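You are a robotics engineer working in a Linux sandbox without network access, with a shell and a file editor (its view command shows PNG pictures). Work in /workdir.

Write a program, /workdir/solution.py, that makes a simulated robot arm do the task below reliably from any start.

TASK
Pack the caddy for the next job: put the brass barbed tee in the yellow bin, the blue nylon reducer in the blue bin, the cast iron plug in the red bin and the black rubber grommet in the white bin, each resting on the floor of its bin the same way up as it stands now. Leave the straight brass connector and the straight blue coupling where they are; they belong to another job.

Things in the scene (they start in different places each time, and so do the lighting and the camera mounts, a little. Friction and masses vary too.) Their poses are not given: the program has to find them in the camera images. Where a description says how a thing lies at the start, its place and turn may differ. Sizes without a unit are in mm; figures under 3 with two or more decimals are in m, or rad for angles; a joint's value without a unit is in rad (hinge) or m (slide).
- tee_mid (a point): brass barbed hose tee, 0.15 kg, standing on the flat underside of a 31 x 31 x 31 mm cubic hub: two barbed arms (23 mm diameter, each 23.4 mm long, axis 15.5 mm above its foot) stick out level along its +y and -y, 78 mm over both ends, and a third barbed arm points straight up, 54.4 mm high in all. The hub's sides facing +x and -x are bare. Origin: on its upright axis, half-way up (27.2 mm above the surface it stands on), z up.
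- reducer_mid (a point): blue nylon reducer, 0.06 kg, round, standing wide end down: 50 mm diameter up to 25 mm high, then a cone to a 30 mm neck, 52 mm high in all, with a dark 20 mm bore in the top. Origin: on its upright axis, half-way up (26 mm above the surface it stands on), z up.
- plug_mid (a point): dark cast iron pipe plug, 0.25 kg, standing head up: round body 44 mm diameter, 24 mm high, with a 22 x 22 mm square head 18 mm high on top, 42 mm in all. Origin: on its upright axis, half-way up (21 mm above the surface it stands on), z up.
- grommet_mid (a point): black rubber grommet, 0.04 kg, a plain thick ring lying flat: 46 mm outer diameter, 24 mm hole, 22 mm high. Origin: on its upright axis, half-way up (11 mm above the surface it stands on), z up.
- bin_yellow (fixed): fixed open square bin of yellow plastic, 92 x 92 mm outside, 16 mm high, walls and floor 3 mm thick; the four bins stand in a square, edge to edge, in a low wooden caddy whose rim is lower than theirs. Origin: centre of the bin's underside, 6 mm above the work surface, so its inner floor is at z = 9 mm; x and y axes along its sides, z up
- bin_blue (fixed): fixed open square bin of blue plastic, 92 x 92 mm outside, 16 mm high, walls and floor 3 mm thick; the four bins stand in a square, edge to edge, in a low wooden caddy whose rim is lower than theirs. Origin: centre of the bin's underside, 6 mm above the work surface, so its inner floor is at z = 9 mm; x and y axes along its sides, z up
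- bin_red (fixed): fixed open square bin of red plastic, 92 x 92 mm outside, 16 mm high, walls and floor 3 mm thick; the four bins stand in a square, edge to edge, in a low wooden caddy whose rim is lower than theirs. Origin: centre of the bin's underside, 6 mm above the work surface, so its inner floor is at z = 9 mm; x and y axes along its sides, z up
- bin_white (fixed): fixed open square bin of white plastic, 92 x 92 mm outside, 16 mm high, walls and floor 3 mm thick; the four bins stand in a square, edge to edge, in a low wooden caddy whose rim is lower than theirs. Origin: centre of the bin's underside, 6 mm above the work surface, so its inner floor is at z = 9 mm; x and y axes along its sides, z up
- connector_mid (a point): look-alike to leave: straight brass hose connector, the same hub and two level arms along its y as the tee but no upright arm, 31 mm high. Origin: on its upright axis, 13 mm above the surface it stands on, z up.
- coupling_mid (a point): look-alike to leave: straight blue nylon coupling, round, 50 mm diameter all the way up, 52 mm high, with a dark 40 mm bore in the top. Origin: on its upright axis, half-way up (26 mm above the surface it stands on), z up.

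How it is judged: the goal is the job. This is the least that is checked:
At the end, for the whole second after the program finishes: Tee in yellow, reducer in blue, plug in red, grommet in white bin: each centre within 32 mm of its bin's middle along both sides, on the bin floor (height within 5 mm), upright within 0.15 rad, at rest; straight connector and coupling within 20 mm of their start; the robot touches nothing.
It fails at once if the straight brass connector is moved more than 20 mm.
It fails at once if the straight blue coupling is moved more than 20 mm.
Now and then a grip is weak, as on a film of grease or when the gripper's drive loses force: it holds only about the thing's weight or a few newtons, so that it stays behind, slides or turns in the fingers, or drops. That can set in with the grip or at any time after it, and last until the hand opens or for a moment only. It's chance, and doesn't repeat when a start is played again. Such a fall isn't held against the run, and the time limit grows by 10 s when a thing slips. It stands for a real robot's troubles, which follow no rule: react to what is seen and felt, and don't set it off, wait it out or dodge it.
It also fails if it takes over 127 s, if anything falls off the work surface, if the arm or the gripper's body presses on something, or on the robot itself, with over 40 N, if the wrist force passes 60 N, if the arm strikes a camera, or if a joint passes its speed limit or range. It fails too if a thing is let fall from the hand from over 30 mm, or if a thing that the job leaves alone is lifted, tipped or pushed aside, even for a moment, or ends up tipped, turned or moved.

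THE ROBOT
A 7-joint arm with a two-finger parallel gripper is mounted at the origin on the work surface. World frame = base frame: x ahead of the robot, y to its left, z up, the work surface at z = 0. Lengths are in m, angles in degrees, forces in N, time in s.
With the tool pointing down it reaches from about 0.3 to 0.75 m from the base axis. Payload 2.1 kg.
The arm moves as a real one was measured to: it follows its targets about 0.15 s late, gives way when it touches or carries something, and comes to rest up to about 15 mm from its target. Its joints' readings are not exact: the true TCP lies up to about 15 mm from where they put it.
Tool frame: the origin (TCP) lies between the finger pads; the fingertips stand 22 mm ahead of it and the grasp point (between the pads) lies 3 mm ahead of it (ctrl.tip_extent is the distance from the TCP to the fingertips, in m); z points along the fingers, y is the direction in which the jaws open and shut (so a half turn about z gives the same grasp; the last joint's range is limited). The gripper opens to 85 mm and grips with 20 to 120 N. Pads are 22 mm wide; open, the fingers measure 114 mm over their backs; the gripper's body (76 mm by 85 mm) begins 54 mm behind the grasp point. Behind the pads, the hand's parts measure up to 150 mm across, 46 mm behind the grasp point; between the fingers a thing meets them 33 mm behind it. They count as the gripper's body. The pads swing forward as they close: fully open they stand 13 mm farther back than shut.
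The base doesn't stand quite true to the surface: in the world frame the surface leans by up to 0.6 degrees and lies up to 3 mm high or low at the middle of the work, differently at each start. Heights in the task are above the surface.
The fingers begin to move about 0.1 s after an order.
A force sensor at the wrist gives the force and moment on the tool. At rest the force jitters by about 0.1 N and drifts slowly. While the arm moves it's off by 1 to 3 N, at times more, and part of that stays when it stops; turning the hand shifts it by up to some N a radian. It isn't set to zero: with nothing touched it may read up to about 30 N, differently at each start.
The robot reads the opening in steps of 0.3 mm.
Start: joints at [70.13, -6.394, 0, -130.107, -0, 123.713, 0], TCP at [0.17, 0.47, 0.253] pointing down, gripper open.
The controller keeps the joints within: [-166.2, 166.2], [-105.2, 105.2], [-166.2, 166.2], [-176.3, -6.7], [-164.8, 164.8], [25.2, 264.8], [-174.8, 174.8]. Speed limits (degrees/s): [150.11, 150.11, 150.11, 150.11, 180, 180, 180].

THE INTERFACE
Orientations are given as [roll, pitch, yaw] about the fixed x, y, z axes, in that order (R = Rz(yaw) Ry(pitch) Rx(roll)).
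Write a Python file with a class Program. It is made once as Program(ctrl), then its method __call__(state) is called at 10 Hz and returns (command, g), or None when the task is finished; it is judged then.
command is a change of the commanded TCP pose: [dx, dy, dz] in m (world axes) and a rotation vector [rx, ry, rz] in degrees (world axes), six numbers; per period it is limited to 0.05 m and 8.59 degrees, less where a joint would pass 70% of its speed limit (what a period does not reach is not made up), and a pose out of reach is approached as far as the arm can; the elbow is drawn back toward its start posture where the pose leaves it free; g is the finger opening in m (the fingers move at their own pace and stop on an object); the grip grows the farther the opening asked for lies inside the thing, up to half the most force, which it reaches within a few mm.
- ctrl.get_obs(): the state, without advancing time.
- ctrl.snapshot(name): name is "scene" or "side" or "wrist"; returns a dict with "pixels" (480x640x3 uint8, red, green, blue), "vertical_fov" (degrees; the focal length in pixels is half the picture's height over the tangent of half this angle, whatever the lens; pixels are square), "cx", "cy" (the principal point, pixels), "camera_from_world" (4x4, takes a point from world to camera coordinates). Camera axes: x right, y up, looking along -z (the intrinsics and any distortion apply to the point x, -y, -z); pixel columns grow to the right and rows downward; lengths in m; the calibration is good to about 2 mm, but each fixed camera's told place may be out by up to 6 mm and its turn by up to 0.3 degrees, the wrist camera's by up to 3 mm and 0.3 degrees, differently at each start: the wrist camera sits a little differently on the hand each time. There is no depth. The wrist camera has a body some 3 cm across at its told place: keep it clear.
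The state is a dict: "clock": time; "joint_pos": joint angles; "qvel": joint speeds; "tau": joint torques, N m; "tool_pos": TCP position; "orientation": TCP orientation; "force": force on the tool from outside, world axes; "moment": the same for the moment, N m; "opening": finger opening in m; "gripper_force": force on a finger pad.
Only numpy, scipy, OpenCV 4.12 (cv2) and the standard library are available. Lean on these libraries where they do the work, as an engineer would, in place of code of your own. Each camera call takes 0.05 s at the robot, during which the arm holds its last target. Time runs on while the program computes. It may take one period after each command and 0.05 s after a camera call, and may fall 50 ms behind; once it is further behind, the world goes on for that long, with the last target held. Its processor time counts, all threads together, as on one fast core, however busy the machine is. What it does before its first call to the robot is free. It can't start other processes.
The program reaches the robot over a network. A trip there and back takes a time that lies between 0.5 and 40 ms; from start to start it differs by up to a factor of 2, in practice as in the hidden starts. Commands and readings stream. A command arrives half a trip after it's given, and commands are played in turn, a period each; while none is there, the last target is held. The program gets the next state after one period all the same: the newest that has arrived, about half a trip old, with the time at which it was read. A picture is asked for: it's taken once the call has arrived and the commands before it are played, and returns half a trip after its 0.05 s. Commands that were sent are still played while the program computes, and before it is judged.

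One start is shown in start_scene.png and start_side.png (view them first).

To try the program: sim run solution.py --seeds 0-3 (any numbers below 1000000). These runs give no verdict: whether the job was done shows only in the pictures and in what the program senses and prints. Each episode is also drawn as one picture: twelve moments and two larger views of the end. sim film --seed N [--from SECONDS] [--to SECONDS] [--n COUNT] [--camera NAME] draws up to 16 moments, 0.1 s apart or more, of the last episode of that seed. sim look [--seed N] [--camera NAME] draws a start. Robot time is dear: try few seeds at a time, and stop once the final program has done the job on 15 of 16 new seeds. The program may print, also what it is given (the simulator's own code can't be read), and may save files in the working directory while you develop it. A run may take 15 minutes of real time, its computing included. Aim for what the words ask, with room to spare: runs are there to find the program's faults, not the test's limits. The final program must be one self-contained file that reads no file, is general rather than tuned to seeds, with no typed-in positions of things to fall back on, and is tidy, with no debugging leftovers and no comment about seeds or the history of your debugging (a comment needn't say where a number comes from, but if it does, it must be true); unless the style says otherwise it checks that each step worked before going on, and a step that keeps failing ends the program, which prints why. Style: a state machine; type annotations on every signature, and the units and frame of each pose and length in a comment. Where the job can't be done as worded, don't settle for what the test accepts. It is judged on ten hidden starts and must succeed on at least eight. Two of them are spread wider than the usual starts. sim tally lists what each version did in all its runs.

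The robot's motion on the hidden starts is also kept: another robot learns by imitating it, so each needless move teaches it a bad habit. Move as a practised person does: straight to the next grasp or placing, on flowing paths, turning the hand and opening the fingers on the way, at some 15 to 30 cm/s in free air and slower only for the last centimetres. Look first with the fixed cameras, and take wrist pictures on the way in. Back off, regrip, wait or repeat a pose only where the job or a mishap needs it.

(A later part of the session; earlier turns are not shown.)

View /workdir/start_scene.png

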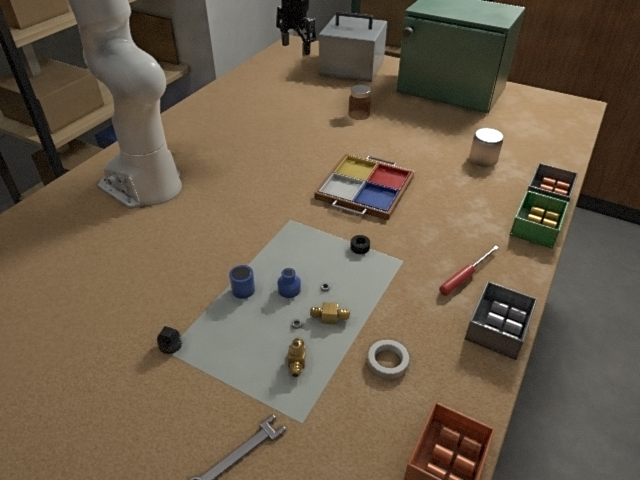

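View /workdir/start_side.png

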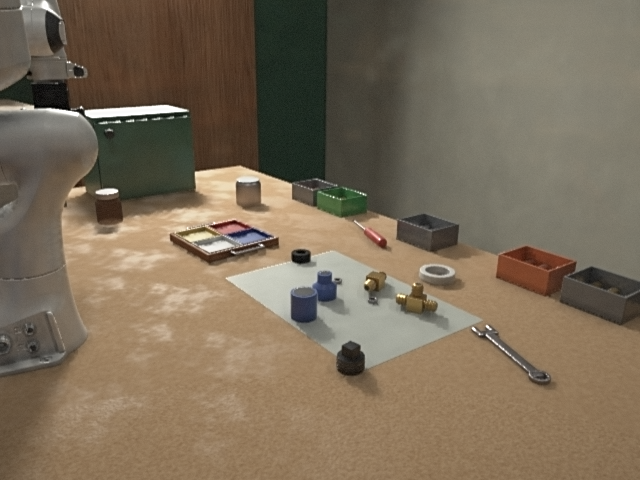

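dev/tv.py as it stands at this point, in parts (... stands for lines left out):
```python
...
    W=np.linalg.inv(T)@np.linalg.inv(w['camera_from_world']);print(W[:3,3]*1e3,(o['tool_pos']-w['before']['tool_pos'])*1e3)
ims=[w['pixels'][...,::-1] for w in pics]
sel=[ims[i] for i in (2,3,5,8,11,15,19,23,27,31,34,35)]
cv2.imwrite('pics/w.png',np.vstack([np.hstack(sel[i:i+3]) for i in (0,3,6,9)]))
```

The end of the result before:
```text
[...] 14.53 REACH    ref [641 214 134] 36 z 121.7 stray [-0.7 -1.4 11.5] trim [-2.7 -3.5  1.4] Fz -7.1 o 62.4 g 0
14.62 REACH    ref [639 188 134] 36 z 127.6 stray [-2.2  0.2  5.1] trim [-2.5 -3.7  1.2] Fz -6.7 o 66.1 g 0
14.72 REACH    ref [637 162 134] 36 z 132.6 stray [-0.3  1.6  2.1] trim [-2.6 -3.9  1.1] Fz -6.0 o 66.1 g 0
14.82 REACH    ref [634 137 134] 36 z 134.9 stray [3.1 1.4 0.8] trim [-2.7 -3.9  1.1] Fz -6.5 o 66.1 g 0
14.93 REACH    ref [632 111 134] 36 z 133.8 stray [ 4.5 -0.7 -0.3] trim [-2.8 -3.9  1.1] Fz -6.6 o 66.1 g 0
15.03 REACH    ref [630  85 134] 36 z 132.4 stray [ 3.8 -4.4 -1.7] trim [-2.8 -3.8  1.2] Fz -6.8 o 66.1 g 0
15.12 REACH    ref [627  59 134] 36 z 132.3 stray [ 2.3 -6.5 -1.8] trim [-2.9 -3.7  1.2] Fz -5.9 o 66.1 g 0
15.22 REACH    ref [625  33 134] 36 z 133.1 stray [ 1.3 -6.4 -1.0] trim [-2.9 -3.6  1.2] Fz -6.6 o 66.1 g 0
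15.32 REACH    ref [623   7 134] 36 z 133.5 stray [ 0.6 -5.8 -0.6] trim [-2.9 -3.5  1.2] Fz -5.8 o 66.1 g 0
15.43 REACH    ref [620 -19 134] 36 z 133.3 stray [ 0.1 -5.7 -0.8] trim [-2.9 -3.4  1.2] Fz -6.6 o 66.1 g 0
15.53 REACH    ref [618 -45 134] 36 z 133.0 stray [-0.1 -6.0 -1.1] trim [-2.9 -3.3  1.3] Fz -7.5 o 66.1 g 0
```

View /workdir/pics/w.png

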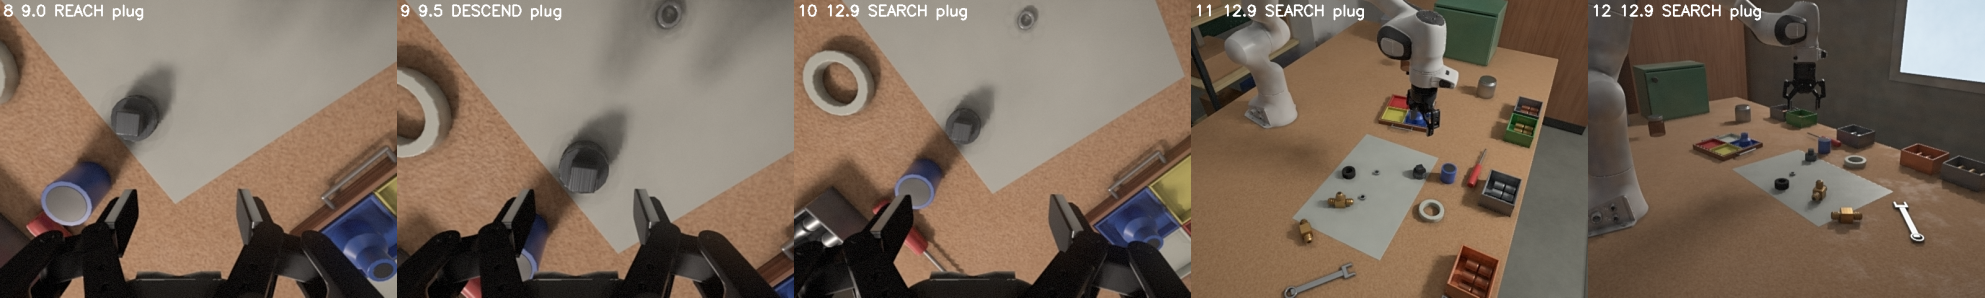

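```bash
cd /workdir; cat > dev/t8.py <<'E'
import sys; sys.path.insert(0,'dev')
from t1 import *
from show import load
ims=[]
for a in sys.argv[1:]:
    r,i=map(int,a.split(':'));e=[e for e in load(r) if e[0]=='pic'][i]
    im=e[2]['pixels'][...,::-1].copy();cv2.putText(im,a+' %s %s z%.0f'%(e[4],e[5],e[3]['tool_pos'][2]*1e3),(5,25),0,.7,(255,255,255),2);ims.append(im)
while len(ims)%3: ims.append(ims[0]*0)
cv2.imwrite('pics/w.png',np.vstack([np.hstack(ims[i:i+3]) for i in range(0,len(ims),3)]))
E
python3 dev/t8.py 2:3 4:10 4:11 4:4 4:7 1:16
```

View /workdir/pics/w.png

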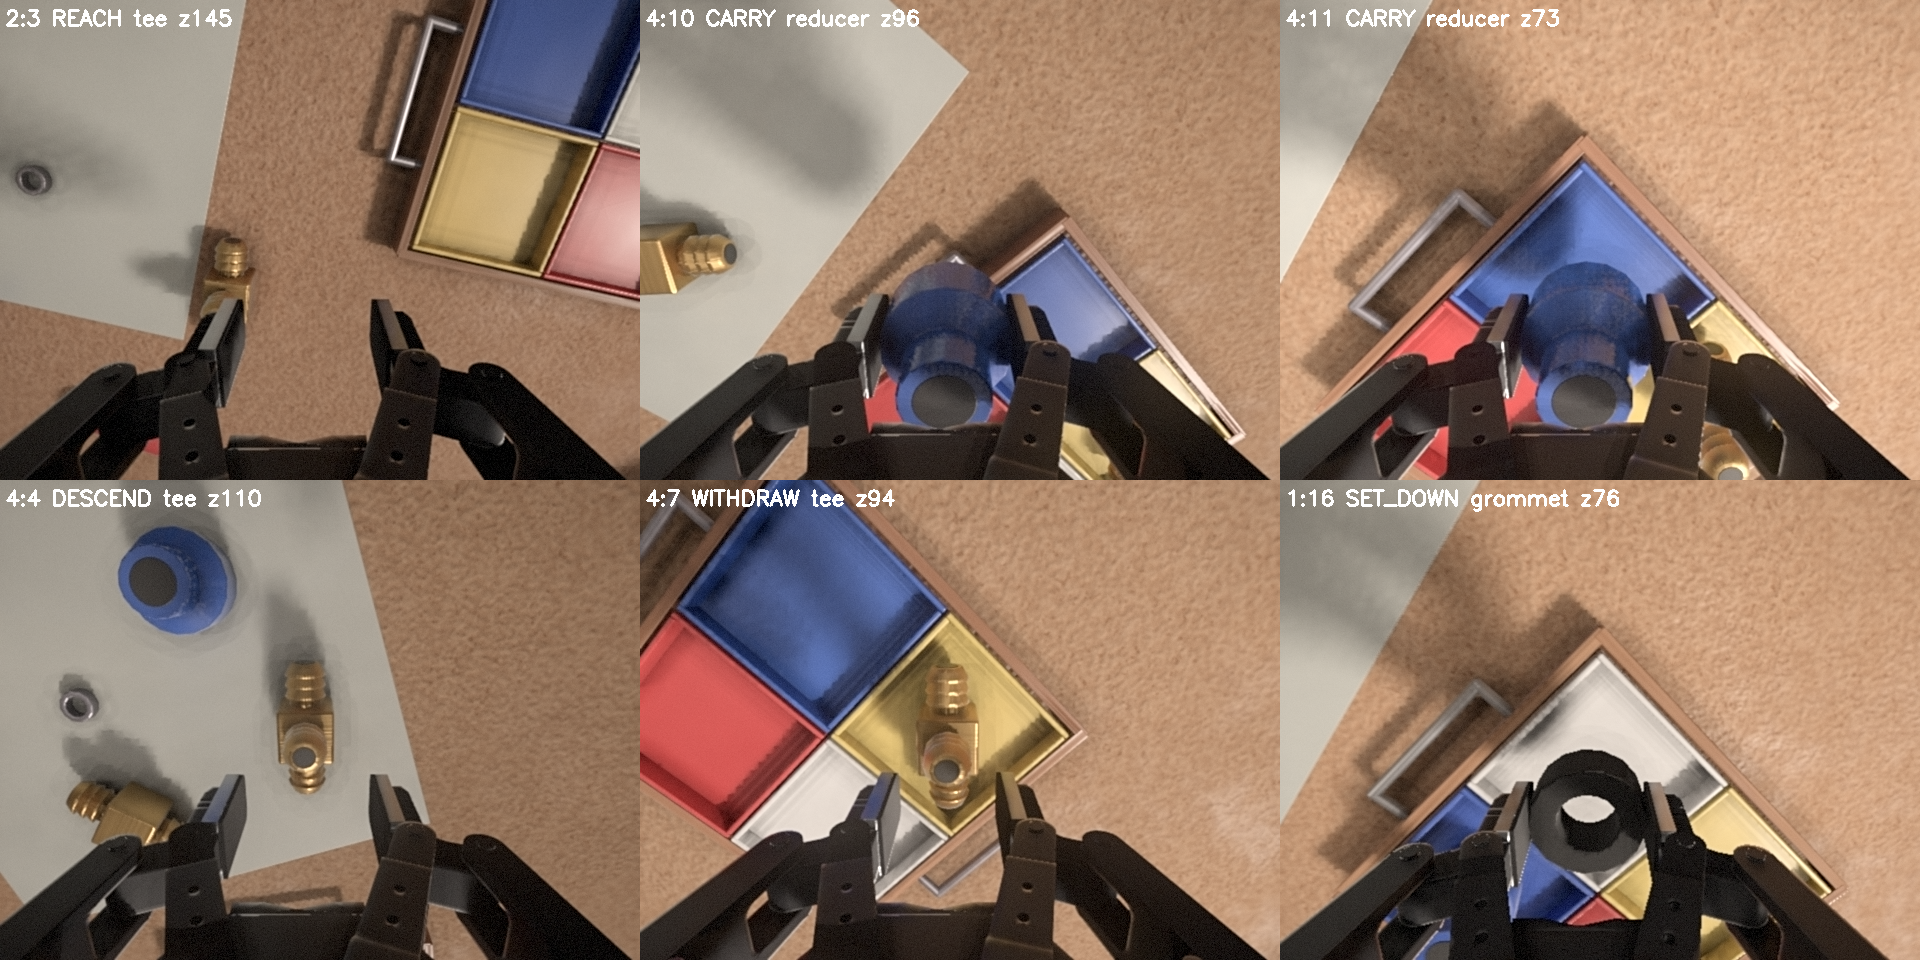

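```bash
cd /workdir; python3 - <<'E'
s=open('dev/p1_vision.py').read()
s=s.replace("from dataclasses import dataclass","from dataclasses import dataclass, replace")
s=s.replace('''def apply(pose''','''def tipped(pose: Array, turn: Array, pivot: Array) -> Array:
    """`pose` turned by a rotation vector (rad) about a pivot (m), both in its parent frame."""
    motion = np.eye(4)
    motion[:3, :3] = Rotation.from_rotvec(turn).as_matrix()
    motion[:3, 3] = pivot - motion[:3, :3] @ pivot
    return motion @ pose


def apply(pose''',1)
s=s.replace('''    result = moved(pose, step[:3])
    result[:3, :3] = Rotation.from_rotvec(step[3:]).as_matrix() @ pose[:3, :3]
    return result
''','''    return moved(tipped(pose, step[3:], pose[:3, 3]), step[:3])
''')
s=s.replace("        self.along, self.radius = np.array(profile).T\n","        profile = [(along, FACETS * radius) for along, radius in profile]\n        self.along, self.radius = np.array(profile).T\n")
s=s.replace("EDGE_STEP = 0.0025  # m between the sample points on a model's edges\n","EDGE_STEP = 0.0025  # m between the sample points on a model's edges\nFACETS = 0.987      # round things are faceted and look this much slimmer than their diameter\n")
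s=s.replace('''    def visible_edges(self''','''    def resting(self, spot: Array, yaw: float, tilt: float = 0.0) -> Array:
        """Pose (world) with its middle over `spot` (m, world) and its lowest point as high as that.

        It is tipped by `tilt` (rad) toward the heading `yaw` (rad, world).
        """
        pose = moved(tipped(np.eye(4), np.array([0, tilt, 0]), np.zeros(3)), spot, yaw)
        anchor = np.r_[apply(pose, self.middle)[:2], apply(pose, self.points)[:, 2].min()]
        return moved(pose, spot - anchor)

    def visible_edges(self''')
s=s.replace('''    tip_height: float = 0.0     # of the fingertips above its foot when it is gripped
''','''    tip_height: float = 0.0     # of the fingertips above its foot when it is gripped
    side_grip: tuple[float, float] = (0.0, 0.0)  # z and width of the grip when it lies on its side
''')
s=s.replace('"yellow", 0.031, 0.014)','"yellow", 0.031, 0.014, (0.045, 0.023))').replace('"blue", 0.050, 0.012)','"blue", 0.050, 0.012, (0.016, 0.050))').replace('"red", 0.044, 0.011)','"red", 0.044, 0.011, (0.015, 0.044))').replace('"white", 0.046, 0.010)','"white", 0.046, 0.010, (0.014, 0.046))')
s=s.replace('''(PLUG, GROMMET))
''','''(PLUG, GROMMET))
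TWIN = {kind: other for pair in LOOK_ALIKES for kind, other in (pair, pair[::-1])}
''')
s=s.replace('''.max(axis=-1) - CADDY_HALF

''','''.max(axis=-1) - CADDY_HALF

    def holds(self, kind: Kind, pose: Array) -> bool:
        """Whether a part at `pose` (part frame in the world) stands on the floor of its own bin."""
        local = np.linalg.inv(self.pose) @ pose
        spread = np.abs(apply(local, kind.shape.points) - self.bins[kind.bin_colour])[:, :2].max()
        return bool(spread < BIN_SIZE / 2 and abs(local[2, 3] - BIN_FLOOR) < 0.009
                    and local[2, 2] > np.cos(0.14))

    def telling_colour(self, kind: Kind, points: Array) -> Array:
        """Whether a part's colour sets it off at points (m, world); its own bin may be alike."""
        away = np.abs(apply(np.linalg.inv(self.pose), points) - self.bins[kind.bin_colour])
        return (away[..., :2].max(axis=-1) > 0.06) | (kind.colour == "dark")

''')
a=s.index("    def from_above(");b=s.index("    def silhouette(")
s=s[:a]+s[b:]
a=s.index("MAP_STEP = ");b=s.index("def find_caddy(")
s=s[:a]+'''MAP_STEP = 0.003  # m between the cells of the map
# A level grid over the bench (m, world), at the height of the bins' rims and the parts' middles.
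MAP = np.dstack(np.meshgrid(np.arange(0.1, 0.87, MAP_STEP), np.arange(-0.7, 0.7, MAP_STEP), BIN_RIM))
MAP_RADIUS = np.hypot(MAP[..., 0], MAP[..., 1])  # m from the base axis


def patches(view: View, colour: str, size: float, free: Array | bool = True) -> list[Array]:
    """Places (m, world) in reach of the strongest patches of a colour about `size` (m) across.

    `free` marks the cells of the map that count.
    """
    amount = sample((evidence(view.rgb, colour) + 1) / 2 * view.usable, view.project(MAP)) * free
    mass = cv2.GaussianBlur(amount, (0, 0), size / 3 / MAP_STEP)
    tops = ((mass == maximum_filter(mass, round(1.5 * size / MAP_STEP))) & (mass > 0.15)
            & (MAP_RADIUS > 0.25) & (MAP_RADIUS < 0.84))
    return list(MAP[tops][np.argsort(-mass[tops])[:4]])


'''+s[b:]
s=s.replace('''    grid, allowed = bench_grid(BIN_RIM)
    top = view.from_above(grid)
''','').replace("peaks(evidence(top, colour), grid, allowed, 0.07, 4)","patches(view, colour, 0.07)")
s=s.replace('''    grid, allowed = bench_grid(0.022)
    pixels = scene.project(grid)
    top = scene.from_above(grid)
    free = (caddy.distance(grid) > 0.004) & (sample(scene.usable, pixels) > 0.5)
''','''    pixels = scene.project(MAP)
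    free = caddy.distance(MAP) > 0.004
''').replace("peaks(np.where(free, evidence(top, pair[0].colour), -1), grid, allowed, 0.04, 4)","patches(scene, pair[0].colour, 0.04, free)")
s=s.replace('''def find_clutter(''','''def find_fallen(view: View, kind: Kind, caddy: Caddy, near: Array) -> Fit:
    """Find a part that may stand, lean or lie anywhere in a wrist view.

    `near` (m, world) is the point on the work surface where it is most likely to be.
    """
    spots = [near, *patches(view, kind.colour, 0.04, caddy.telling_colour(kind, MAP))[:3]]
    if kind.colour != "dark" and caddy.distance(near) < 0.05:
        spots.append(caddy.floor(kind.bin_colour))
    attitudes = ([(yaw, 0.0) for yaw in kind.yaws(np.radians(15))],
                 [(yaw, np.pi / 2) for yaw in np.arange(20) * np.pi / 10])
    rough = []
    for spot, options in itertools.product(spots, attitudes):
        ground = caddy.pose[2, 3] + BIN_FLOOR if caddy.distance(spot) < 0 else near[2]
        colour = kind.colour if caddy.telling_colour(kind, spot) else ""
        guesses = [kind.shape.resting(np.r_[spot[:2], ground], *option) for option in options]
        rough.append((match(view, kind.shape, colour, guesses, 0.03), colour))
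    fits = []
    for fit, colour in sorted(rough, key=lambda entry: -entry[0].score)[:4]:
        middle = apply(fit.pose, kind.shape.middle)
        guesses = [fit.pose]
        if caddy.distance(middle) < 0.05:  # it may be propped on a rim
            guesses += [moved(tipped(fit.pose, 0.3 * np.array([np.cos(way), np.sin(way), 0]), middle),
                              0.007 * UP) for way in np.arange(8) * np.pi / 4]
        pose = match(view, kind.shape, colour, guesses, 0.008).pose
        pose = refine(view, kind.shape, pose, (0.005, 0.004, 0.04, 0.1)).pose
        fits.append(Fit(pose, match(view, kind.shape, "", [pose], 0.002).score
                        + 0.1 * match(view, kind.shape, colour, [pose], 0.002).score))
    return max(fits, key=lambda fit: fit.score)


def find_clutter(''')
s+='''
def clearance(hand: Shape, tool: Array, points: Array) -> float:
    """Least gap (m) between points (m, world) and the hand on its way down to `tool` (world)."""
    local = apply(np.linalg.inv(tool), points)
    gaps = []
    for box in hand.solids:
        outside = np.maximum(np.maximum(box.low - local, local - box.high), 0)
        outside[:, 2] = np.maximum(local[:, 2] - box.high[2], 0)
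        gaps.append(np.linalg.norm(outside, axis=1).min(initial=1.0))
    return float(min(gaps))


def find_in_hand(view: View, tool: Array, kind: Kind, held: Array) -> Array:
    """The held part's frame in the tool frame, if it has clearly slid or turned; else `held`.

    `tool` is the tool frame in the world at the moment of the picture.
    """
    pivot = np.array([0, 0, TIP_EXTENT - 0.009])  # m, tool frame: the middle of the contact
    best = match(view, kind.shape, "", [tool @ held], 0.003).score
    for slide, turn in ((0.007, 0.3), (0.007, 0.3), (0.004, 0.15), (0.003, 0.08)):
        guesses = [tool @ moved(tipped(held, np.array([0, way * turn, 0]), pivot), (0, 0, far * slide))
                   for far, way in ((1, 0), (2, 0), (0, -1), (0, 1), (1, -1), (1, 1))]
        fit = match(view, kind.shape, "", guesses, 0.003)
        if fit.score > best + (0.08 if turn > 0.2 else 0):
            best, held = fit.score, np.linalg.inv(tool) @ fit.pose
        elif best > 0.3:
            break
    return held

'''
open('dev/p1_vision.py','w').write(s)

s=open('dev/p2_control.py').read()
s=s[s.index("\n# ------------------------------------------------------------------------------------------- motion"):s.index("# ------------------------------------------------------------------------------------ state machine")]
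s=s.replace("[[-0.01, 0.0, 0.048], [0.0, 0.035, 0.0], [0.028, 0.0, -0.013]]","[[-0.026, 0.0, 0.06], [0.0, 0.04, 0.0], [0.029, 0.0, -0.012]]")
s=s.replace("STICTION = 0.004    # m by which friction keeps it short, toward or away from the base\n","")
s=s.replace("        self.dragging = 0.0  # from -1 to 1: how far its last motion was away from the base\n","")
a=s.index("        velocity = np.r_[self.level_velocity[:2], self.climb] @ axes");b=s.index("        turn = (Rotation.from_rotvec(self.trim[3:])")
s=s[:a]+'''        drift = axes @ DRIFT @ axes.T @ np.r_[self.level_velocity[:2], self.climb]
        shift = wanted[:3, 3] - drift + self.trim[:3] - self.sent[:3, 3]
'''+s[b:]
s=s.replace("np.repeat((0.02, 0.05), 3)","np.repeat((0.04, 0.07), 3)  # m, rad")
s+='''# ------------------------------------------------------------------------------------ state machine

JAW_GAP = 0.010       # m between each pad and the part on the way down
SQUEEZE = 0.0075      # m inside the part that the jaws are sent, which gives the full grip
FIRM_GRIP = 15.0      # N on a pad
CONTACT_FORCE = 3.5   # N that tell that a part stands on something
BLOCKED_FORCE = 12.0  # N that tell that the hand has run into something
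MAX_PITCH = 1.05      # rad that the hand may lean before its body nears the bench
MAX_TWIST = 2.75      # rad between the hand's yaw and the arm's heading; the last joint allows 3.05
MAX_TRIES = 6         # grasps of one part, and searches for it
MAX_TICKS = 120       # periods in one state


class State(Enum):
    """What the robot is doing."""

    SURVEY = auto()    # map the bench with the fixed cameras
    CHOOSE = auto()    # pick the next part and its grasp
    REACH = auto()     # arch over to it, measuring it with the wrist camera
    DESCEND = auto()   # lower the open fingers around it
    GRIP = auto()      # close, and check what is held
    LOOSEN = auto()    # open again after a bad grip
    CARRY = auto()     # arch over to its bin, measuring the caddy and the part in the hand
    SET_DOWN = auto()  # lower it until the floor is felt
    RELEASE = auto()   # open the fingers
    WITHDRAW = auto()  # rise clear, and check that it stands in its bin
    SEARCH = auto()    # look down on a part that is not where it should be
    PARK = auto()      # come to rest above the caddy
    DONE = auto()


class Failure(Exception):
    """A step keeps failing, so the program ends."""


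@dataclass
class Grasp:
    """How a part is to be taken."""

    yaw: float = 0.0    # rad, world, of the hand
    lift: float = 0.0   # m by which the fingertips stay higher than usual, to clear a rim
    room: float = 0.0   # m between the open hand and the nearest other thing
    width: float = 0.0  # m between the pads once they hold

    @property
    def opening(self) -> float:
        """Opening (m) for coming down around the part; narrower where room is short."""
        return self.width + 2 * float(np.clip(JAW_GAP - (0.01 - self.room) / 2, 0.006, JAW_GAP))


def lies(pose: Array) -> bool:
    """Whether a part at `pose` (part frame in the world) is on its side."""
    return bool(pose[2, 2] < 0.6)


def heading(vector: Array) -> float:
    """Direction (rad, world) of a vector (m, world), seen from above."""
    return float(np.arctan2(vector[1], vector[0]))


class Program:
    """The job as a state machine: each handler does one period's work or names the next state."""

    def __init__(self, ctrl: Any) -> None:
        self.ctrl = ctrl
        self.handlers: dict[State, Callable[[], State | None]] = {
            State.SURVEY: self.survey, State.CHOOSE: self.choose, State.REACH: self.reach,
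            State.DESCEND: self.descend, State.GRIP: self.grip, State.LOOSEN: self.loosen,
            State.CARRY: self.carry, State.SET_DOWN: self.set_down, State.RELEASE: self.release,
            State.WITHDRAW: self.withdraw, State.SEARCH: self.search, State.PARK: self.park}
        self.state = State.SURVEY
        self.ticks = 0  # periods spent in the state
        # The robot
        self.reading = ctrl.get_obs()
        self.arm = Arm(self.reading)
        self.lens = View.of(ctrl.snapshot("wrist"))
        self.mount = np.linalg.inv(self.arm.pose) @ self.lens.camera  # camera frame in the tool frame
        self.jaws = FULL_OPENING  # m, the opening asked for
        self.forces: list[float] = []  # N, world z, the latest readings
        self.free_force = 0.0  # N, world z, read while nothing is touched
        # The map
        self.caddy = Caddy(np.eye(4), {})
        self.caddy_seen = False  # by the wrist camera
        self.parts: dict[Kind, Array] = {}  # part frames in the world, for all but a held part
        self.clutter = np.zeros((0, 3))  # m, world: points on other things that lie about
        self.ground = 0.0  # m, world z of the work surface where it was last measured
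        # The work
        self.todo: list[Kind] = []
        self.tries: Counter[tuple[Kind, str]] = Counter()
        self.kind = TEE  # the part in work
        self.grasp = Grasp()
        self.held = np.eye(4)  # part frame in the tool frame
        self.gripped = 0.0  # m, the opening read when the grip took hold
        self.place_yaw = 0.0  # rad, world, of the hand when it sets the part down
        self.stand: Array | None = None  # m, world: where a toppled part is to be stood up
        self.sought = np.zeros(3)  # m, world: the point on the work surface where a lost part may be
        self.leg = Leg(self.arm.stance.copy(), 0.0, 0.0, 0.0, 0.0, 0.0)
        self.looks = 0  # wrist pictures taken on this leg
        self.sightings = 0  # those of them in which the target was found

    def __call__(self, state: dict[str, Any]) -> tuple[Array, float] | None:
        self.reading = state
        self.forces = [*self.forces[-5:], float(state["force"][2])]
        self.arm.sense(state, self.state not in (State.GRIP, State.LOOSEN, State.RELEASE))
        try:
            while self.state is not State.DONE:
                if self.ticks > MAX_TICKS:
                    raise Failure(f"step {self.state.name} for the {self.kind.name} does not end")
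                following = self.handlers[self.state]()
                if following is None:
                    self.ticks += 1
                    return self.arm.command(), self.jaws
                self.state, self.ticks = following, 0
        except Failure as failure:
            print(f"Stopped: {failure}.")
            return None
        print("All four parts stand in their bins.")
        return None

    def count_try(self, step: str, limit: int = MAX_TRIES) -> None:
        """Count one more attempt at a step for the part in work, and give up beyond the limit."""
        self.tries[self.kind, step] += 1
        if self.tries[self.kind, step] > limit:
            raise Failure(f"{limit} attempts to {step} the {self.kind.name} have not done the job")

    # Planning

    def obstacles(self, but: Kind | None = None) -> Array:
        """Points (m, world) on the caddy's rims and on all parts but one."""
        along = np.linspace(-CADDY_HALF, CADDY_HALF, 41)
        across = (-CADDY_HALF, -BIN_SIZE + 0.002, -0.003, 0.003, BIN_SIZE - 0.002, CADDY_HALF)
        rims = np.array([(a, b, BIN_RIM) for a in along for b in across])
        clouds = [apply(self.caddy.pose, np.vstack([rims, rims[:, [1, 0, 2]]]))]
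        clouds += [apply(pose, kind.shape.cloud) for kind, pose in self.parts.items()
                   if kind is not but]
        return np.vstack(clouds)

    def begin_leg(self, rise: float, cruise: float, enter: float, hang: float, slack: float) -> None:
        """Start an arch that first rises by `rise`; all lengths are in m, as in `Leg`."""
        stance = self.arm.stance.copy()
        self.leg = Leg(stance, stance[2] + rise, cruise, enter, hang, slack)
        self.looks = self.sightings = 0

    def turning_cost(self, yaw: float, place: Array) -> float:
        """Effort (rad) of turning the hand to `yaw` (rad, world) over `place` (m, world)."""
        twist = abs(yaw - heading(place))
        return abs(yaw - self.arm.stance[3]) + 0.3 * twist + 10 * max(twist - 2.0, 0) ** 2

    def grasp_stance(self, kind: Kind, grasp: Grasp) -> Array:
        """Stance that takes a part where it is now believed to be."""
        pose, yaw = self.parts[kind], grasp.yaw
        if lies(pose):
            contact = apply(pose, UP * kind.side_grip[0])
            yaw += wrap(heading(-pose[:3, 2]) - yaw)
        else:
            contact = apply(pose, UP * (kind.tip_height + 0.008))
            if kind is TEE:
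                yaw += wrap(heading(pose[:3, 1]) - yaw, np.pi)
        yaw = np.clip(yaw, heading(contact) - MAX_TWIST, heading(contact) + MAX_TWIST)
        return np.r_[contact + UP * (tip_reach(grasp.width) - 0.008 + grasp.lift), yaw, 0.0]

    def best_grasp(self, kind: Kind) -> Grasp:
        """The grasp with the best mix of room for the fingers and little turning."""
        pose = self.parts[kind]
        place = pose[:3, 3]
        near = [points[np.linalg.norm(points[:, :2] - place[:2], axis=1) < 0.12]
                for points in (self.obstacles(but=kind), self.clutter)]
        if lies(pose):
            width, yaws = kind.side_grip[1], np.array([heading(place)])
        else:
            step = np.pi if kind is TEE else np.pi / 18
            width, yaws = kind.width, self.arm.stance[3] + np.arange(-np.pi, np.pi + 0.01, step)
        lifts = (0.0, 0.006) if self.caddy.distance(place) < 0.02 else (0.0,)
        hand = hand_shape(width + 2 * JAW_GAP)
        options = []
        for yaw, lift in itertools.product(yaws, lifts):
            stance = self.grasp_stance(kind, Grasp(yaw, lift, 0.0, width))
            room, spare = (clearance(hand, tool_pose(stance), points) for points in near)
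            cost = (self.turning_cost(stance[3], place) + 250 * max(0.018 - room, 0)
                    + 100 * max(0.012 - spare, 0) + 100 * lift)
            options.append((cost, stance[3], lift, room))
        return Grasp(*min(options)[1:], width)

    def plan_placing(self) -> None:
        """Choose the hand's yaw over the bin, and start the way there."""
        floor = self.caddy.floor(self.kind.bin_colour)
        outward = heading(floor - self.caddy.pose[:3, 3])
        # On a diagonal the tee and the fingers have the most room. With the hand turned inward the
        # wrist camera is outside the caddy and sees only a corner of it.
        self.place_yaw = min(outward + np.arange(-6, 7) * np.pi / 2, key=lambda yaw:
                             self.turning_cost(yaw, floor) + (np.cos(yaw - outward) < -0.5))
        self.stand = None
        self.begin_leg(0.02, 0.05, BIN_RIM - BIN_FLOOR + 0.012, self.hang(),
                       0.005 if self.kind is TEE else 0.007)

    def plan_standing_up(self) -> None:
        """Choose a clear spot where the hand can lean far enough to stand a toppled part up."""
        obstacles, options = self.obstacles()[::3, :2], []
        for radius, angle, side in itertools.product(np.arange(0.42, 0.63, 0.04),
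                                                     np.arange(-0.9, 0.7, 0.08), (-1, 1)):
            spot = np.array([radius * np.cos(angle), radius * np.sin(angle), self.ground])
            yaw = angle + side * np.pi / 2
            under_hand = spot[:2] + np.arange(0, 0.19, 0.03)[:, None] * (np.cos(yaw), np.sin(yaw))
            room = min(cdist(under_hand, obstacles).min() - 0.075,
                       cdist([spot[:2]], self.clutter[:, :2]).min(initial=1.0) - 0.04)
            cost = (np.linalg.norm(spot - self.arm.stance[:3]) + 0.1 * abs(yaw - self.arm.stance[3])
                    + 50 * max(0.025 - room, 0))
            options.append((cost, room, yaw, spot))
        _, room, self.place_yaw, self.stand = min(options, key=lambda option: option[0])
        if room < 0:
            raise Failure(f"there is no room to stand the {self.kind.name} up")
        self.begin_leg(0.06, 0.1, 0.075, self.hang(), 0.01)

    def hang(self) -> float:
        """How far (m) the held part reaches beyond the TCP along tool z."""
        return max(float(apply(self.held, self.kind.shape.points)[:, 2].max()), TIP_EXTENT)

    def place_stance(self) -> Array:
        """Stance that sets the held part down, with the hand leaning so as to right it."""
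        axis = self.held[:3, 2]
        pitch = np.clip(np.arctan2(-axis[0], -axis[2]), -MAX_PITCH, MAX_PITCH)
        stance = np.r_[0, 0, 0, self.place_yaw, pitch if abs(pitch) > 0.08 else 0.0]
        pose = tool_pose(stance) @ self.held
        target = self.caddy.floor(self.kind.bin_colour) if self.stand is None else self.stand
        stance[:3] = target - (*pose[:2, 3], apply(pose, self.kind.shape.points)[:, 2].min())
        return stance

    # Sensing

    def wrist_view(self) -> View:
        """A wrist picture with the hand and the parts that are not in work masked out."""
        view = View.of(self.ctrl.snapshot("wrist"))
        view.hide(hand_shape(self.reading["opening"]), self.tool_in(view), 8)
        return view

    def tool_in(self, view: View) -> Array:
        """Tool frame in the world at the moment of a wrist picture."""
        return view.camera @ np.linalg.inv(self.mount)

    def hide_others(self, view: View, margin: int) -> None:
        """Mask out the parts that are not in work, and `margin` pixels around them."""
        for kind, pose in self.parts.items():
            if kind is not self.kind:
                view.hide(kind.shape, pose, margin)

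    def look_is_due(self, goal: Array, subject: Array) -> bool:
        """Whether to take a wrist picture on the way to stance `goal`.

        The first is taken on closing in, once `subject` (m, world) shows above the fingers; the
        second right over the goal.
        """
        distance = np.linalg.norm(self.arm.pose[:2, 3] - goal[:2])
        turn = abs(wrap(yaw_of(self.arm.pose) - goal[3]))
        if distance < 0.012 and turn < 0.15:
            return self.looks < 2 or self.sightings == 0
        column, row = replace(self.lens, camera=self.arm.pose @ self.mount).project(subject)
        return self.looks == 0 and distance < 0.09 and turn < 0.7 and 70 < column < 570 and 40 < row < 290

    def look_at_part(self) -> bool:
        """Measure the part in work with the wrist camera; False if it proves to be its twin."""
        kind, twin, view = self.kind, TWIN[self.kind], self.wrist_view()
        pose = self.parts[kind]
        colour = kind.colour if self.caddy.telling_colour(kind, pose[:3, 3]) else ""
        heights, reach = ((0.0,), 0.012) if self.sightings else ((-0.012, 0.0, 0.012), 0.04)
        guesses = [moved(pose, UP * height) for height in heights]
        rough = match(view, kind.shape, colour, guesses, reach)
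        if rough.score < 0.4:  # glare may have washed out its colour
            colour = ""
            rough = match(view, kind.shape, colour, guesses, reach)
        fit = refine(view, kind.shape, rough.pose, (0.005, 0.006, 0, 0.1))
        self.looks += 1
        if not self.tries[kind, "find"] and (twin in self.todo or not twin.bin_colour):
            own, other = (match(view, each.shape, colour, [fit.pose], 0.01).score
                          for each in (kind, twin))
            if other > max(own + 0.18, 0.5):
                print(f"From close by, the {kind.name} proves to be the {twin.name}.")
                self.parts[kind], self.parts[twin] = self.parts[twin], pose
                return False
        if rough.score > 0.25 and fit.score > 0.4:
            self.sightings += 1
            shift = fit.pose[:3, 3] - pose[:3, 3]
            if not self.tries[kind, "find"]:
                self.shift_map(shift)
            self.parts[kind] = fit.pose
        return True

    def shift_map(self, shift: Array) -> None:
        """Carry a correction (m, world) measured on one part over to the things around it."""
        for kind, pose in self.parts.items():
            if self.caddy.distance(pose[:3, 3]) > 0:
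                self.parts[kind] = moved(pose, shift)
        self.clutter = self.clutter + shift
        self.ground += shift[2]
        if not self.caddy_seen:
            self.caddy.pose = moved(self.caddy.pose, shift)

    def measure_caddy(self, view: View, reach: float) -> bool:
        """Correct the caddy, and what stands in it, by up to `reach` (m); False if it is not seen."""
        old = self.caddy.pose
        fit = refine_caddy(view, self.caddy, reach, (0.01, 0.002, 0, 0.05))
        if fit.score < 1.2:
            return False
        for kind, pose in self.parts.items():
            if self.caddy.distance(pose[:3, 3]) < 0:
                self.parts[kind] = fit.pose @ np.linalg.inv(old) @ pose
        self.place_yaw += wrap(yaw_of(fit.pose) - yaw_of(old))
        self.caddy.pose, self.caddy_seen = fit.pose, True
        return True

    def look_at_bin(self) -> None:
        """If a picture is due, measure the part in the hand and, past it, the caddy."""
        floor = self.caddy.floor(self.kind.bin_colour)
        corner = floor - 0.045 * self.arm.pose[:3, 0]  # the bin's corner on the camera's side
        if self.stand is not None or not self.look_is_due(self.place_stance(), corner):
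            return
        view = self.wrist_view()
        tool = self.tool_in(view)
        held = find_in_hand(view, tool, self.kind, self.held)
        if held is not self.held:
            print(f"The {self.kind.name} has shifted in the fingers.")
            self.held = held
            self.leg.hang = self.hang()
        view.hide(self.kind.shape, tool @ self.held, 12)
        self.hide_others(view, 6)
        self.sightings += self.measure_caddy(view, 0.012 if self.sightings else 0.027)
        self.looks += 1

    def pressing(self) -> float:
        """Upward force (N) on the hand beyond what was read in free air."""
        return self.forces[-1] - self.free_force

    def slipped(self) -> bool:
        """Whether the jaws have closed on nothing, so that the part has left them."""
        return self.reading["opening"] < self.gripped - 0.0025 and self.reading["gripper_force"] < 5

    def start_search(self, reason: str, place: Array) -> State:
        """Say what is amiss, and head for a view down on `place` (m, world)."""
        print(f"The {self.kind.name} {reason}.")
        self.count_try("find")
        self.parts.pop(self.kind, None)
        self.sought = np.r_[place[:2], self.ground]
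        self.jaws = max(self.jaws, self.grasp.opening)
        self.begin_leg(max(self.ground + 0.1 - self.arm.stance[2], 0.0), 0.0, 0.0, TIP_EXTENT, 0.0)
        return State.SEARCH

    # States

    def survey(self) -> State | None:
        """Find the caddy, the six parts and the clutter."""
        scene, side = View.of(self.ctrl.snapshot("scene")), View.of(self.ctrl.snapshot("side"))
        caddy = find_caddy(scene) or find_caddy(side)
        found = find_parts(scene, side, caddy) if caddy else {}
        if caddy is None or len(found) < len(TWIN):
            if self.ticks >= 2:
                raise Failure("the fixed cameras do not show the caddy and all six parts")
            return None
        self.caddy = caddy
        self.parts = {kind: fit.pose for kind, fit in found.items()}
        self.clutter = find_clutter(scene, self.parts)
        self.todo = [kind for kind in self.parts if kind.bin_colour]
        return State.CHOOSE

    def choose(self) -> State | None:
        """Clear the parts nearest the caddy first, but leave a hemmed-in one for later."""
        if not self.todo:
            return State.PARK
        grasps = {kind: self.best_grasp(kind) for kind in self.todo}
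        self.kind = min(self.todo, key=lambda kind: self.caddy.distance(self.parts[kind][:3, 3])
                        + 50 * max(0.01 - grasps[kind].room, 0))
        return self.start_reach(grasps[self.kind], 0.105)

    def start_reach(self, grasp: Grasp, cruise: float) -> State:
        """Set off for a grasp of the part in work, `cruise` (m) above it in mid-way."""
        self.count_try("grasp")
        self.grasp = grasp
        top = apply(self.parts[self.kind], self.kind.shape.points)[:, 2].max()
        enter = top + 0.008 + tip_reach(grasp.width) - self.grasp_stance(self.kind, grasp)[2]
        self.begin_leg(0.0, cruise, enter, TIP_EXTENT, 0.007 if grasp.room > 0.015 else 0.004)
        return State.REACH

    def watch_part(self) -> bool:
        """Look at the part in work if a picture is due; False if it proves to be its twin."""
        top = apply(self.parts[self.kind], UP * self.kind.shape.height)
        due = self.look_is_due(self.grasp_stance(self.kind, self.grasp), top)
        return not due or self.look_at_part()

    def reach(self) -> State | None:
        """Go on until the hand is lined up over a part that the wrist camera has seen."""
        if self.arm.pose[2, 3] > self.leg.start[2] - 0.03 or self.ticks > 3:
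            self.jaws = self.grasp.opening
        if not self.watch_part():
            return State.CHOOSE
        goal = self.grasp_stance(self.kind, self.grasp)
        if self.looks >= 3 and not self.sightings:
            return self.start_search("is not where it was seen", goal)
        ready = self.sightings > 0 and self.reading["opening"] > self.grasp.opening - 0.004
        if self.leg.follow(self.arm, goal, self.obstacles(but=self.kind), ready):
            self.free_force = float(np.median(self.forces))
            return State.DESCEND
        return None

    def descend(self) -> State | None:
        """Go down; the jaws are sent just early enough to meet the part as the arm arrives."""
        if not self.watch_part():
            return State.CHOOSE
        goal = self.grasp_stance(self.kind, self.grasp)
        if self.pressing() > BLOCKED_FORCE:
            self.arm.yield_to_contact()
            return self.start_search("could not be reached: the fingers met something", goal)
        error = self.arm.pose[:3, 3] - goal[:3]
        if abs(error[2]) < 0.008 and np.linalg.norm(error[:2]) < 0.004 + 0.0002 * max(self.ticks - 12, 0):
            return State.GRIP
        self.arm.advance(self.arm.way_to(goal), goal[2], 0.14)
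        return None

    def grip(self) -> State | None:
        """Close, and leave only with a firm hold at the expected width."""
        self.jaws = self.grasp.width - SQUEEZE
        opening = self.reading["opening"]
        fits = abs(opening - (self.grasp.width - 0.001)) < 0.004  # the pads sink in a little
        if fits and self.reading["gripper_force"] > FIRM_GRIP:
            pose = self.parts.pop(self.kind)
            self.held, self.gripped = np.linalg.inv(self.arm.pose) @ pose, opening
            self.held[1, 3] = 0.0  # the jaws centre it
            if lies(pose):
                self.plan_standing_up()
            else:
                self.plan_placing()
            return State.CARRY
        if self.ticks > 8:
            self.gripped = opening if fits else 0.0
            return State.LOOSEN
        goal = self.grasp_stance(self.kind, self.grasp)
        self.arm.advance(self.arm.way_to(goal), goal[2])
        return None

    def loosen(self) -> State | None:
        """Open; then grip afresh if the hold was only weak, or else look again."""
        self.jaws = self.grasp.opening
        if self.ticks < 3 or self.reading["opening"] < self.jaws - 0.004:
            self.arm.hold()
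            return None
        if not self.gripped:
            return self.start_search("was not between the fingers as expected", self.arm.stance)
        print(f"The grip on the {self.kind.name} was weak.")
        self.count_try("grasp")
        return State.GRIP

    def carry(self) -> State | None:
        """Go on until the part is lined up over a bin that the wrist camera has seen."""
        if self.slipped():
            return self.start_search("slipped from the fingers", self.arm.pose[:3, 3])
        self.look_at_bin()
        if self.looks >= 5 and not self.sightings:
            raise Failure("the wrist camera does not find the caddy")
        ready = self.sightings > 0 or self.stand is not None
        if self.leg.follow(self.arm, self.place_stance(), self.obstacles(), ready):
            self.free_force = float(np.median(self.forces))
            return State.SET_DOWN
        return None

    def set_down(self) -> State | None:
        """Go down, slowly at the end, until the part is felt to stand."""
        if self.slipped():
            return self.start_search("slipped from the fingers", self.arm.pose[:3, 3])
        self.look_at_bin()
        goal = self.place_stance()
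        above = self.arm.pose[2, 3] - goal[2]
        if self.pressing() > (CONTACT_FORCE if above < 0.02 else BLOCKED_FORCE):
            self.arm.yield_to_contact()
            # A second early stop means that the part hangs lower than it seems, and so it stands.
            if above < (0.025 if self.tries[self.kind, "lower"] else 0.006) or self.stand is not None:
                return State.RELEASE
            print(f"The {self.kind.name} touched down too early.")
            self.count_try("lower", 3)
            self.begin_leg(0.015, 0.04, 0.04, self.hang(), 0.003)
            return State.CARRY
        if above < -0.025:
            raise Failure(f"no floor is felt under the {self.kind.name}")
        way = self.arm.way_to(goal)
        if self.arm.stance[2] > goal[2] + 0.005:
            self.arm.advance(way, goal[2] + 0.003, 0.1, 0.03)
        else:
            self.arm.advance(way, goal[2] - 0.05, 0.03)
        return None

    def release(self) -> State | None:
        """Open just enough to let go, so that the fingers keep clear of the bin's walls."""
        self.jaws = self.grasp.width + (0.01 if self.stand is None else 2 * JAW_GAP)
        if self.reading["opening"] < self.jaws - 0.007:
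            self.arm.hold()
            return None
        if self.stand is not None:
            return self.start_search("had toppled and has been stood up", self.stand)
        pose = self.arm.pose @ self.held
        self.parts[self.kind] = make_pose((*pose[:2, 3], self.caddy.floor(self.kind.bin_colour)[2]),
                                          yaw_of(pose))
        return State.WITHDRAW

    def withdraw(self) -> State | None:
        """Rise, and take a picture of the part as soon as the fingertips are past it."""
        kind, pose = self.kind, self.parts[self.kind]
        if self.arm.pose[2, 3] < pose[2, 3] + kind.shape.height + 0.01:
            self.arm.advance(np.zeros(4), pose[2, 3] + 0.12)
            return None
        view = self.wrist_view()
        rough = match(view, kind.shape, "", [pose], 0.015)
        fit = refine(view, kind.shape, rough.pose, (0.005, 0.002, 0.02, 0.1))
        if rough.score < 0.25 or fit.score < 0.45 or not self.caddy.holds(kind, fit.pose):
            return self.start_search("is not seen to stand in its bin", pose[:3, 3])
        self.parts[kind] = fit.pose
        self.todo.remove(kind)
        return State.CHOOSE

    def search(self) -> State | None:
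        """Find the lost part from above; if it is not there, ask the fixed cameras where to look."""
        kind = self.kind
        goal = np.r_[self.sought + 0.14 * UP, self.arm.stance[3], 0.0]
        if np.linalg.norm(self.arm.pose[:3, 3] - goal[:3]) > 0.012 or self.ticks < 8:
            self.leg.follow(self.arm, goal, self.obstacles(), False)
            return None
        view = self.wrist_view()
        self.hide_others(view, 4)
        if self.caddy.distance(self.sought) < 0:
            self.measure_caddy(view, 0.02)
        fit = find_fallen(view, kind, self.caddy, self.sought)
        if fit.score < 0.33:
            return self.start_search("is not in the wrist camera's view", self.likely_place())
        self.parts[kind] = fit.pose
        if self.caddy.holds(kind, fit.pose):
            self.todo.remove(kind)
            return State.CHOOSE
        following = self.start_reach(self.best_grasp(kind), 0.09)
        self.looks = 1
        return following

    def likely_place(self) -> Array:
        """Where (m, world) the fixed cameras see the lost part's shape and colour best."""
        kind, fits = self.kind, [Fit(make_pose(self.sought), 0.0)]
        for name in ("scene", "side"):
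            view = View.of(self.ctrl.snapshot(name))
            self.hide_others(view, 8)
            view.hide(hand_shape(self.reading["opening"]), self.arm.pose, 10)
            for spot in patches(view, kind.colour, 0.04, self.caddy.telling_colour(kind, MAP)):
                guesses = [kind.shape.resting(np.r_[spot[:2], 0], yaw, tilt)
                           for yaw in np.arange(8) * np.pi / 4 for tilt in (0, np.pi / 2)]
                fits.append(match(view, kind.shape, kind.colour, guesses, 0.025))
        return max(fits, key=lambda fit: fit.score).pose[:3, 3]

    def park(self) -> State | None:
        """Finish the rise."""
        if self.ticks and abs(self.arm.climb[0]) < 0.01:
            return State.DONE
        self.arm.advance(np.zeros(4), max(self.caddy.pose[2, 3] + 0.135, self.arm.stance[2]))
        return None
'''
open('dev/p2_control.py','w').write(s)
E
cat >> dev/p3_log.py <<'E'
    def look_at_part(s):
        a=s.parts[s.kind].copy();n=s.sightings;r=super().look_at_part()
        print('  part',s.kind.name,((s.parts[s.kind]-a)[:3,3]*1e3).round(1),'%.2f %.2f'%(_L['match0'],_L['refine']),'own/twin',np.round(_L['m'][-2:],2),'' if s.sightings>n else 'MISSED');return r
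    def wrist_view(s):
        _L['m']=[];return super().wrist_view()
    def measure_caddy(s,v,r):
        a=s.caddy.pose.copy();ok=super().measure_caddy(v,r);print('  caddy',((s.caddy.pose-a)[:3,3]*1e3).round(1),'%.1f'%_L['refine_caddy'],'inhand',np.round(_L['m'][:2],2),'' if ok else 'MISSED');return ok
    def start_reach(s,g,c):
        print('%.1f'%s.reading['clock'],s.kind.name,'yaw %.0f room %.0f lift %.0f'%(np.degrees(g.yaw),g.room*1e3,g.lift*1e3),(s.parts[s.kind][:3,3]*1e3).round(),'tilt %.0f'%np.degrees(np.arccos(min(1,s.parts[s.kind][2,2]))));return super().start_reach(g,c)
    def set_down(s):
        r=super().set_down()
        if r is not None and r is not State.SEARCH: print('  contact',((s.arm.pose[:3,3]-s.place_stance()[:3])*1e3).round(1),'%.0f N'%s.pressing(),'held',(s.held[:3,3]*1e3).round(1))
        return r
    def withdraw(s):
        r=super().withdraw()
        if r is not None: p=_L['refine_pose'];print('  check',((p[:3,3]-s.caddy.floor(s.kind.bin_colour))*1e3).round(1),'tilt %.1f'%np.degrees(np.arccos(min(1,p[2,2]))),'%.2f %.2f'%(_L['m'][0],_L['refine']))
        return r
    def carry(s):
        r=super().carry()
        d=DROPS.get(s.kind.name)
        if d and r is None and s.stand is None:
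            p=s.arm.pose[:3,3];left=np.linalg.norm(p[:2]-s.place_stance()[:2]);gone=np.linalg.norm(p[:2]-s.leg.start[:2])
            if (left<d if d>0 else gone>-d): print('  TEST DROP');del DROPS[s.kind.name];s.fake=3
        if s.fake>0 and r is None:
            s.fake-=1;s.jaws=s.grasp.width+.008 if s.fake else s.grasp.width-SQUEEZE
        return r
    fake=0
DROPS={}
_L={'m':[]}
def _wrap(name):
    f=globals()[name]
    def g(*a,**k):
        r=f(*a,**k);_L[name]=r.score;_L[name+'_pose']=r.pose
        if name=='match':
            if not _L['m']: _L['match0']=r.score
            _L['m'].append(r.score)
        if name=='find_fallen': print('  fallen %.2f'%r.score,(r.pose[:3,3]*1e3).round(),'tilt %.0f'%np.degrees(np.arccos(min(1,r.pose[2,2]))))
        return r
    globals()[name]=g
for _n in ('match','refine','refine_caddy','find_fallen'): _wrap(_n)
E
python3 - <<'E'
s=open('/workdir/dev/p3_log.py').read()
s=s.replace("r=s.c.snapshot(n); p=s.p\n","r=s.c.snapshot(n); p=s.p\n        if not hasattr(p,'held'): s.first=r;return r\n")
open('/workdir/dev/p3_log.py','w').write(s)
E
cat > dev/t9.py <<'E'
import sys; sys.path.insert(0,'dev')
from t1 import *
from show import load
K={k.name:k for p in LOOK_ALIKES for k in p}
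for n in sys.argv[1:]:
  for e in load(n):
    if e[0]=='pic' and e[4] in('CARRY','SET_DOWN'):
        v=View.of(e[2]);tool=v.camera@np.linalg.inv(e[10]);v.hide(hand_shape(e[3]['opening']),tool,8);k=K[e[5]];h=e[9]
        t=time.process_time();r=find_in_hand(v,tool,k,h);t=time.process_time()-t
        o='%s %.3f nominal %.2f %s'%(k.name,t,match(v,k.shape,'',[tool@h],.003).score,'same' if r is h else 'CHANGED %s'%((r-h)[:3,3]*1e3).round())
        for dz,a in ((.01,0),(0,.35),(.005,-.6)):
            g=moved(tipped(h,np.array([0,a,0]),np.array([0,0,.013])),(0,0,-dz));r=find_in_hand(v,tool,k,g);o+=' | %s %.2f'%(((r-h)[[0,2],3]*1e3).round(),r[0,2]-h[0,2])
        print(o)
E
export OMP_NUM_THREADS=1 OPENBLAS_NUM_THREADS=1; python3 dev/t1.py; python3 dev/t9.py 1 2 4 | sort
```

```text
000 0.12 0.66 cad 9.2  | 3.29 3.85 swap-margin 2.90 other 0.00 | 2.18 1.95 swap-margin 1.04 other 0.00 | 1.43 1.48 swap-margin 0.84 other 0.00 gap 106
001 0.11 0.79 cad 15.6  | 3.19 2.98 swap-margin 2.43 other 0.00 | 1.74 1.91 swap-margin 0.72 other 0.00 | 2.15 2.75 swap-margin 1.21 other 0.00 gap 99
002 0.08 0.70 cad 13.3  | 2.63 3.55 swap-margin 2.83 other 0.00 | 2.02 1.90 swap-margin 0.78 other 0.00 | 2.48 2.49 swap-margin 1.23 other 0.00 gap 83
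003 0.10 0.72 cad 12.2  | 2.70 3.83 swap-margin 2.76 other 0.00 | 1.86 1.93 swap-margin 0.53 other 0.00 | 2.10 2.62 swap-margin 0.84 other 0.00 gap 81
004 0.08 0.55 cad 13.2  | 2.96 3.40 swap-margin 2.64 other 0.00 | 1.40 1.61 swap-margin 0.61 other 0.00 | 1.95 2.39 swap-margin 1.41 other 0.00 gap 91
005 0.10 0.73 cad 15.3  | 3.31 3.41 swap-margin 2.68 other 0.00 | 2.59 2.01 swap-margin 0.91 other 0.00 | 1.94 2.91 swap-margin 0.75 other 0.00 gap 119
006 0.09 0.69 cad 13.4  | 2.37 3.62 swap-margin 2.87 other 0.00 | 1.96 1.58 swap-margin 0.72 other 0.00 | 2.02 2.37 swap-margin 1.18 other 0.00 gap 116
007 0.09 0.56 cad 11.8  | 3.13 2.88 swap-margin 2.08 other 0.00 | 1.62 1.80 swap-margin 0.80 other 0.00 | 2.19 2.52 swap-margin 1.32 other 0.00 gap 77
008 0.08 0.70 cad 11.7  | 2.30 2.60 swap-margin 2.14 other 0.00 | 1.04 0.41 swap-margin 0.32 other 0.00 | 2.14 2.65 swap-margin 1.02 other 0.00 gap 76
009 0.11 0.77 cad 14.4  | 3.07 3.26 swap-margin 2.71 other 0.00 | 2.00 1.47 swap-margin 0.71 other 0.00 | 2.15 2.62 swap-margin 1.31 other 0.00 gap 123
010 0.10 0.69 cad 11.4  | 2.68 1.87 swap-margin 2.01 other 0.00 | 0.69 0.60 swap-margin 0.41 other 0.00 | 0.58 2.14 swap-margin 0.52 other 0.00 gap 100
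011 0.08 0.66 cad 14.6  | 3.08 3.72 swap-margin 2.74 other 0.00 | 1.57 1.63 swap-margin 0.74 other 0.00 | 2.18 2.67 swap-margin 1.25 other 0.00 gap 87
012 0.12 0.78 cad 14.0  | 3.08 2.32 swap-margin 2.14 other 0.00 | 1.77 1.66 swap-margin 1.07 other 0.00 | 2.31 2.85 swap-margin 0.89 other 0.00 gap 97
013 0.08 0.55 cad 14.3  | 3.06 3.05 swap-margin 2.27 other 0.00 | 1.12 1.14 swap-margin 0.49 other 0.00 | 1.68 2.35 swap-margin 0.92 other 0.00 gap 118
014 0.09 0.66 cad 15.6  | 3.46 3.73 swap-margin 3.02 other 0.00 | 2.33 2.30 swap-margin 0.86 other 0.00 | 2.34 2.81 swap-margin 0.96 other 0.00 gap 109
015 0.08 0.72 cad 13.6  | 3.19 3.74 swap-margin 2.69 other 0.00 | 2.37 2.06 swap-margin 0.92 other 0.00 | 2.46 2.39 swap-margin 1.12 other 0.00 gap 120
grommet 0.022 nominal 0.15 CHANGED [6.0 1.0 6.0] | [ 8.0 10.0] -0.30 | [10.0 13.0] -0.34 | [0.0 1.0] 0.36
grommet 0.022 nominal 0.21 CHANGED [4.0 1.0 6.0] | [ 1.0 -4.0] -0.30 | [ 5.0 -1.0] -0.34 | [-13.0  -1.0] 0.83
grommet 0.038 nominal 0.10 CHANGED [8.0 0.0 9.0] | [6.0 7.0] -0.30 | [4.0 2.0] -0.27 | [-11.0   3.0] 0.83
grommet 0.038 nominal 0.20 CHANGED [11.0  0.0 20.0] | [ 8.0 10.0] -0.30 | [4.0 2.0] -0.27 | [-3.0 18.0] 0.44
grommet 0.039 nominal 0.14 CHANGED [11.0  0.0 20.0] | [ 8.0 10.0] -0.30 | [7.0 5.0] -0.34 | [-1.0 18.0] 0.44
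grommet 0.039 nominal 0.15 CHANGED [ 9.0  0.0 20.0] | [ 2.0 -0.0] -0.22 | [4.0 2.0] -0.27 | [-15.0  -4.0] 0.83
plug 0.025 nominal 0.10 CHANGED [5.0 0.0 6.0] | [ 2.0 -3.0] -0.30 | [ 5.0 -1.0] -0.34 | [2.0 2.0] 0.15
plug 0.044 nominal 0.12 CHANGED [3.0 0.0 4.0] | [ 5.0 11.0] 0.08 | [ 5.0 -1.0] -0.34 | [-3.0 -2.0] 0.36
plug 0.045 nominal 0.12 CHANGED [11.0  2.0 20.0] | [5.0 7.0] -0.30 | [ 9.0 12.0] -0.34 | [-3.0  8.0] 0.57
plug 0.048 nominal 0.19 CHANGED [3.0 0.0 4.0] | [3.0 7.0] -0.30 | [2.0 6.0] -0.27 | [-3.0 -2.0] 0.36
plug 0.049 nominal 0.08 CHANGED [11.0  0.0 20.0] | [7.0 8.0] -0.30 | [ 9.0 10.0] -0.34 | [4.0 2.0] 0.15
plug 0.050 nominal 0.07 CHANGED [10.0  0.0 17.0] | [3.0 4.0] -0.00 | [7.0 9.0] -0.34 | [-3.0  8.0] 0.57
reducer 0.054 nominal -0.11 CHANGED [ 4.0  0.0 -0.0] | [ 2.0 -3.0] -0.15 | [11.0  3.0] -0.60 | [-16.0  -5.0] 0.74
reducer 0.056 nominal -0.08 CHANGED [-1.0  6.0  7.0] | [ 2.0 -2.0] 0.00 | [13.0 27.0] -0.34 | [-13.0  -2.0] 0.74
reducer 0.057 nominal -0.01 CHANGED [ 4.0 -0.0  7.0] | [3.0 4.0] 0.00 | [5.0 6.0] -0.28 | [-16.0  -6.0] 0.74
reducer 0.058 nominal -0.05 CHANGED [ 6.0  0.0 10.0] | [2.0 1.0] 0.08 | [7.0 7.0] -0.20 | [-14.0  -4.0] 0.73
reducer 0.060 nominal -0.02 CHANGED [ 3.0 -1.0  3.0] | [ 2.0 -2.0] 0.00 | [ 8.0 20.0] -0.27 | [-8.0  2.0] 0.63
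reducer 0.062 nominal 0.04 CHANGED [2.0 0.0 3.0] | [3.0 1.0] -0.00 | [ 7.0 13.0] -0.34 | [-4.0  6.0] 0.56
tee 0.089 nominal 0.03 CHANGED [-1.0  0.0  0.0] | [-5.0 -6.0] 0.15 | [8.0 6.0] -0.27 | [-2.0 13.0] 0.30
tee 0.090 nominal -0.00 CHANGED [-12.0   0.0   6.0] | [-5.0 -6.0] 0.15 | [8.0 6.0] -0.27 | [-15.0   6.0] 0.57
tee 0.091 nominal 0.02 CHANGED [ 5.0 -0.0 -1.0] | [ 5.0 -0.0] -0.30 | [6.0 3.0] -0.28 | [-11.0   4.0] 0.43
tee 0.091 nominal 0.07 CHANGED [ 5.0 -0.0 -1.0] | [ 3.0 -3.0] -0.30 | [5.0 4.0] -0.27 | [-30.0   2.0] 0.86
tee 0.092 nominal -0.03 CHANGED [ 2.0  0.0 -0.0] | [ 1.0 -3.0] 0.07 | [10.0  7.0] -0.27 | [-15.0   4.0] 0.63
tee 0.102 nominal 0.03 CHANGED [0.0 0.0 7.0] | [-0.0 -6.0] 0.07 | [8.0 4.0] -0.27 | [-22.0   8.0] 0.74
```

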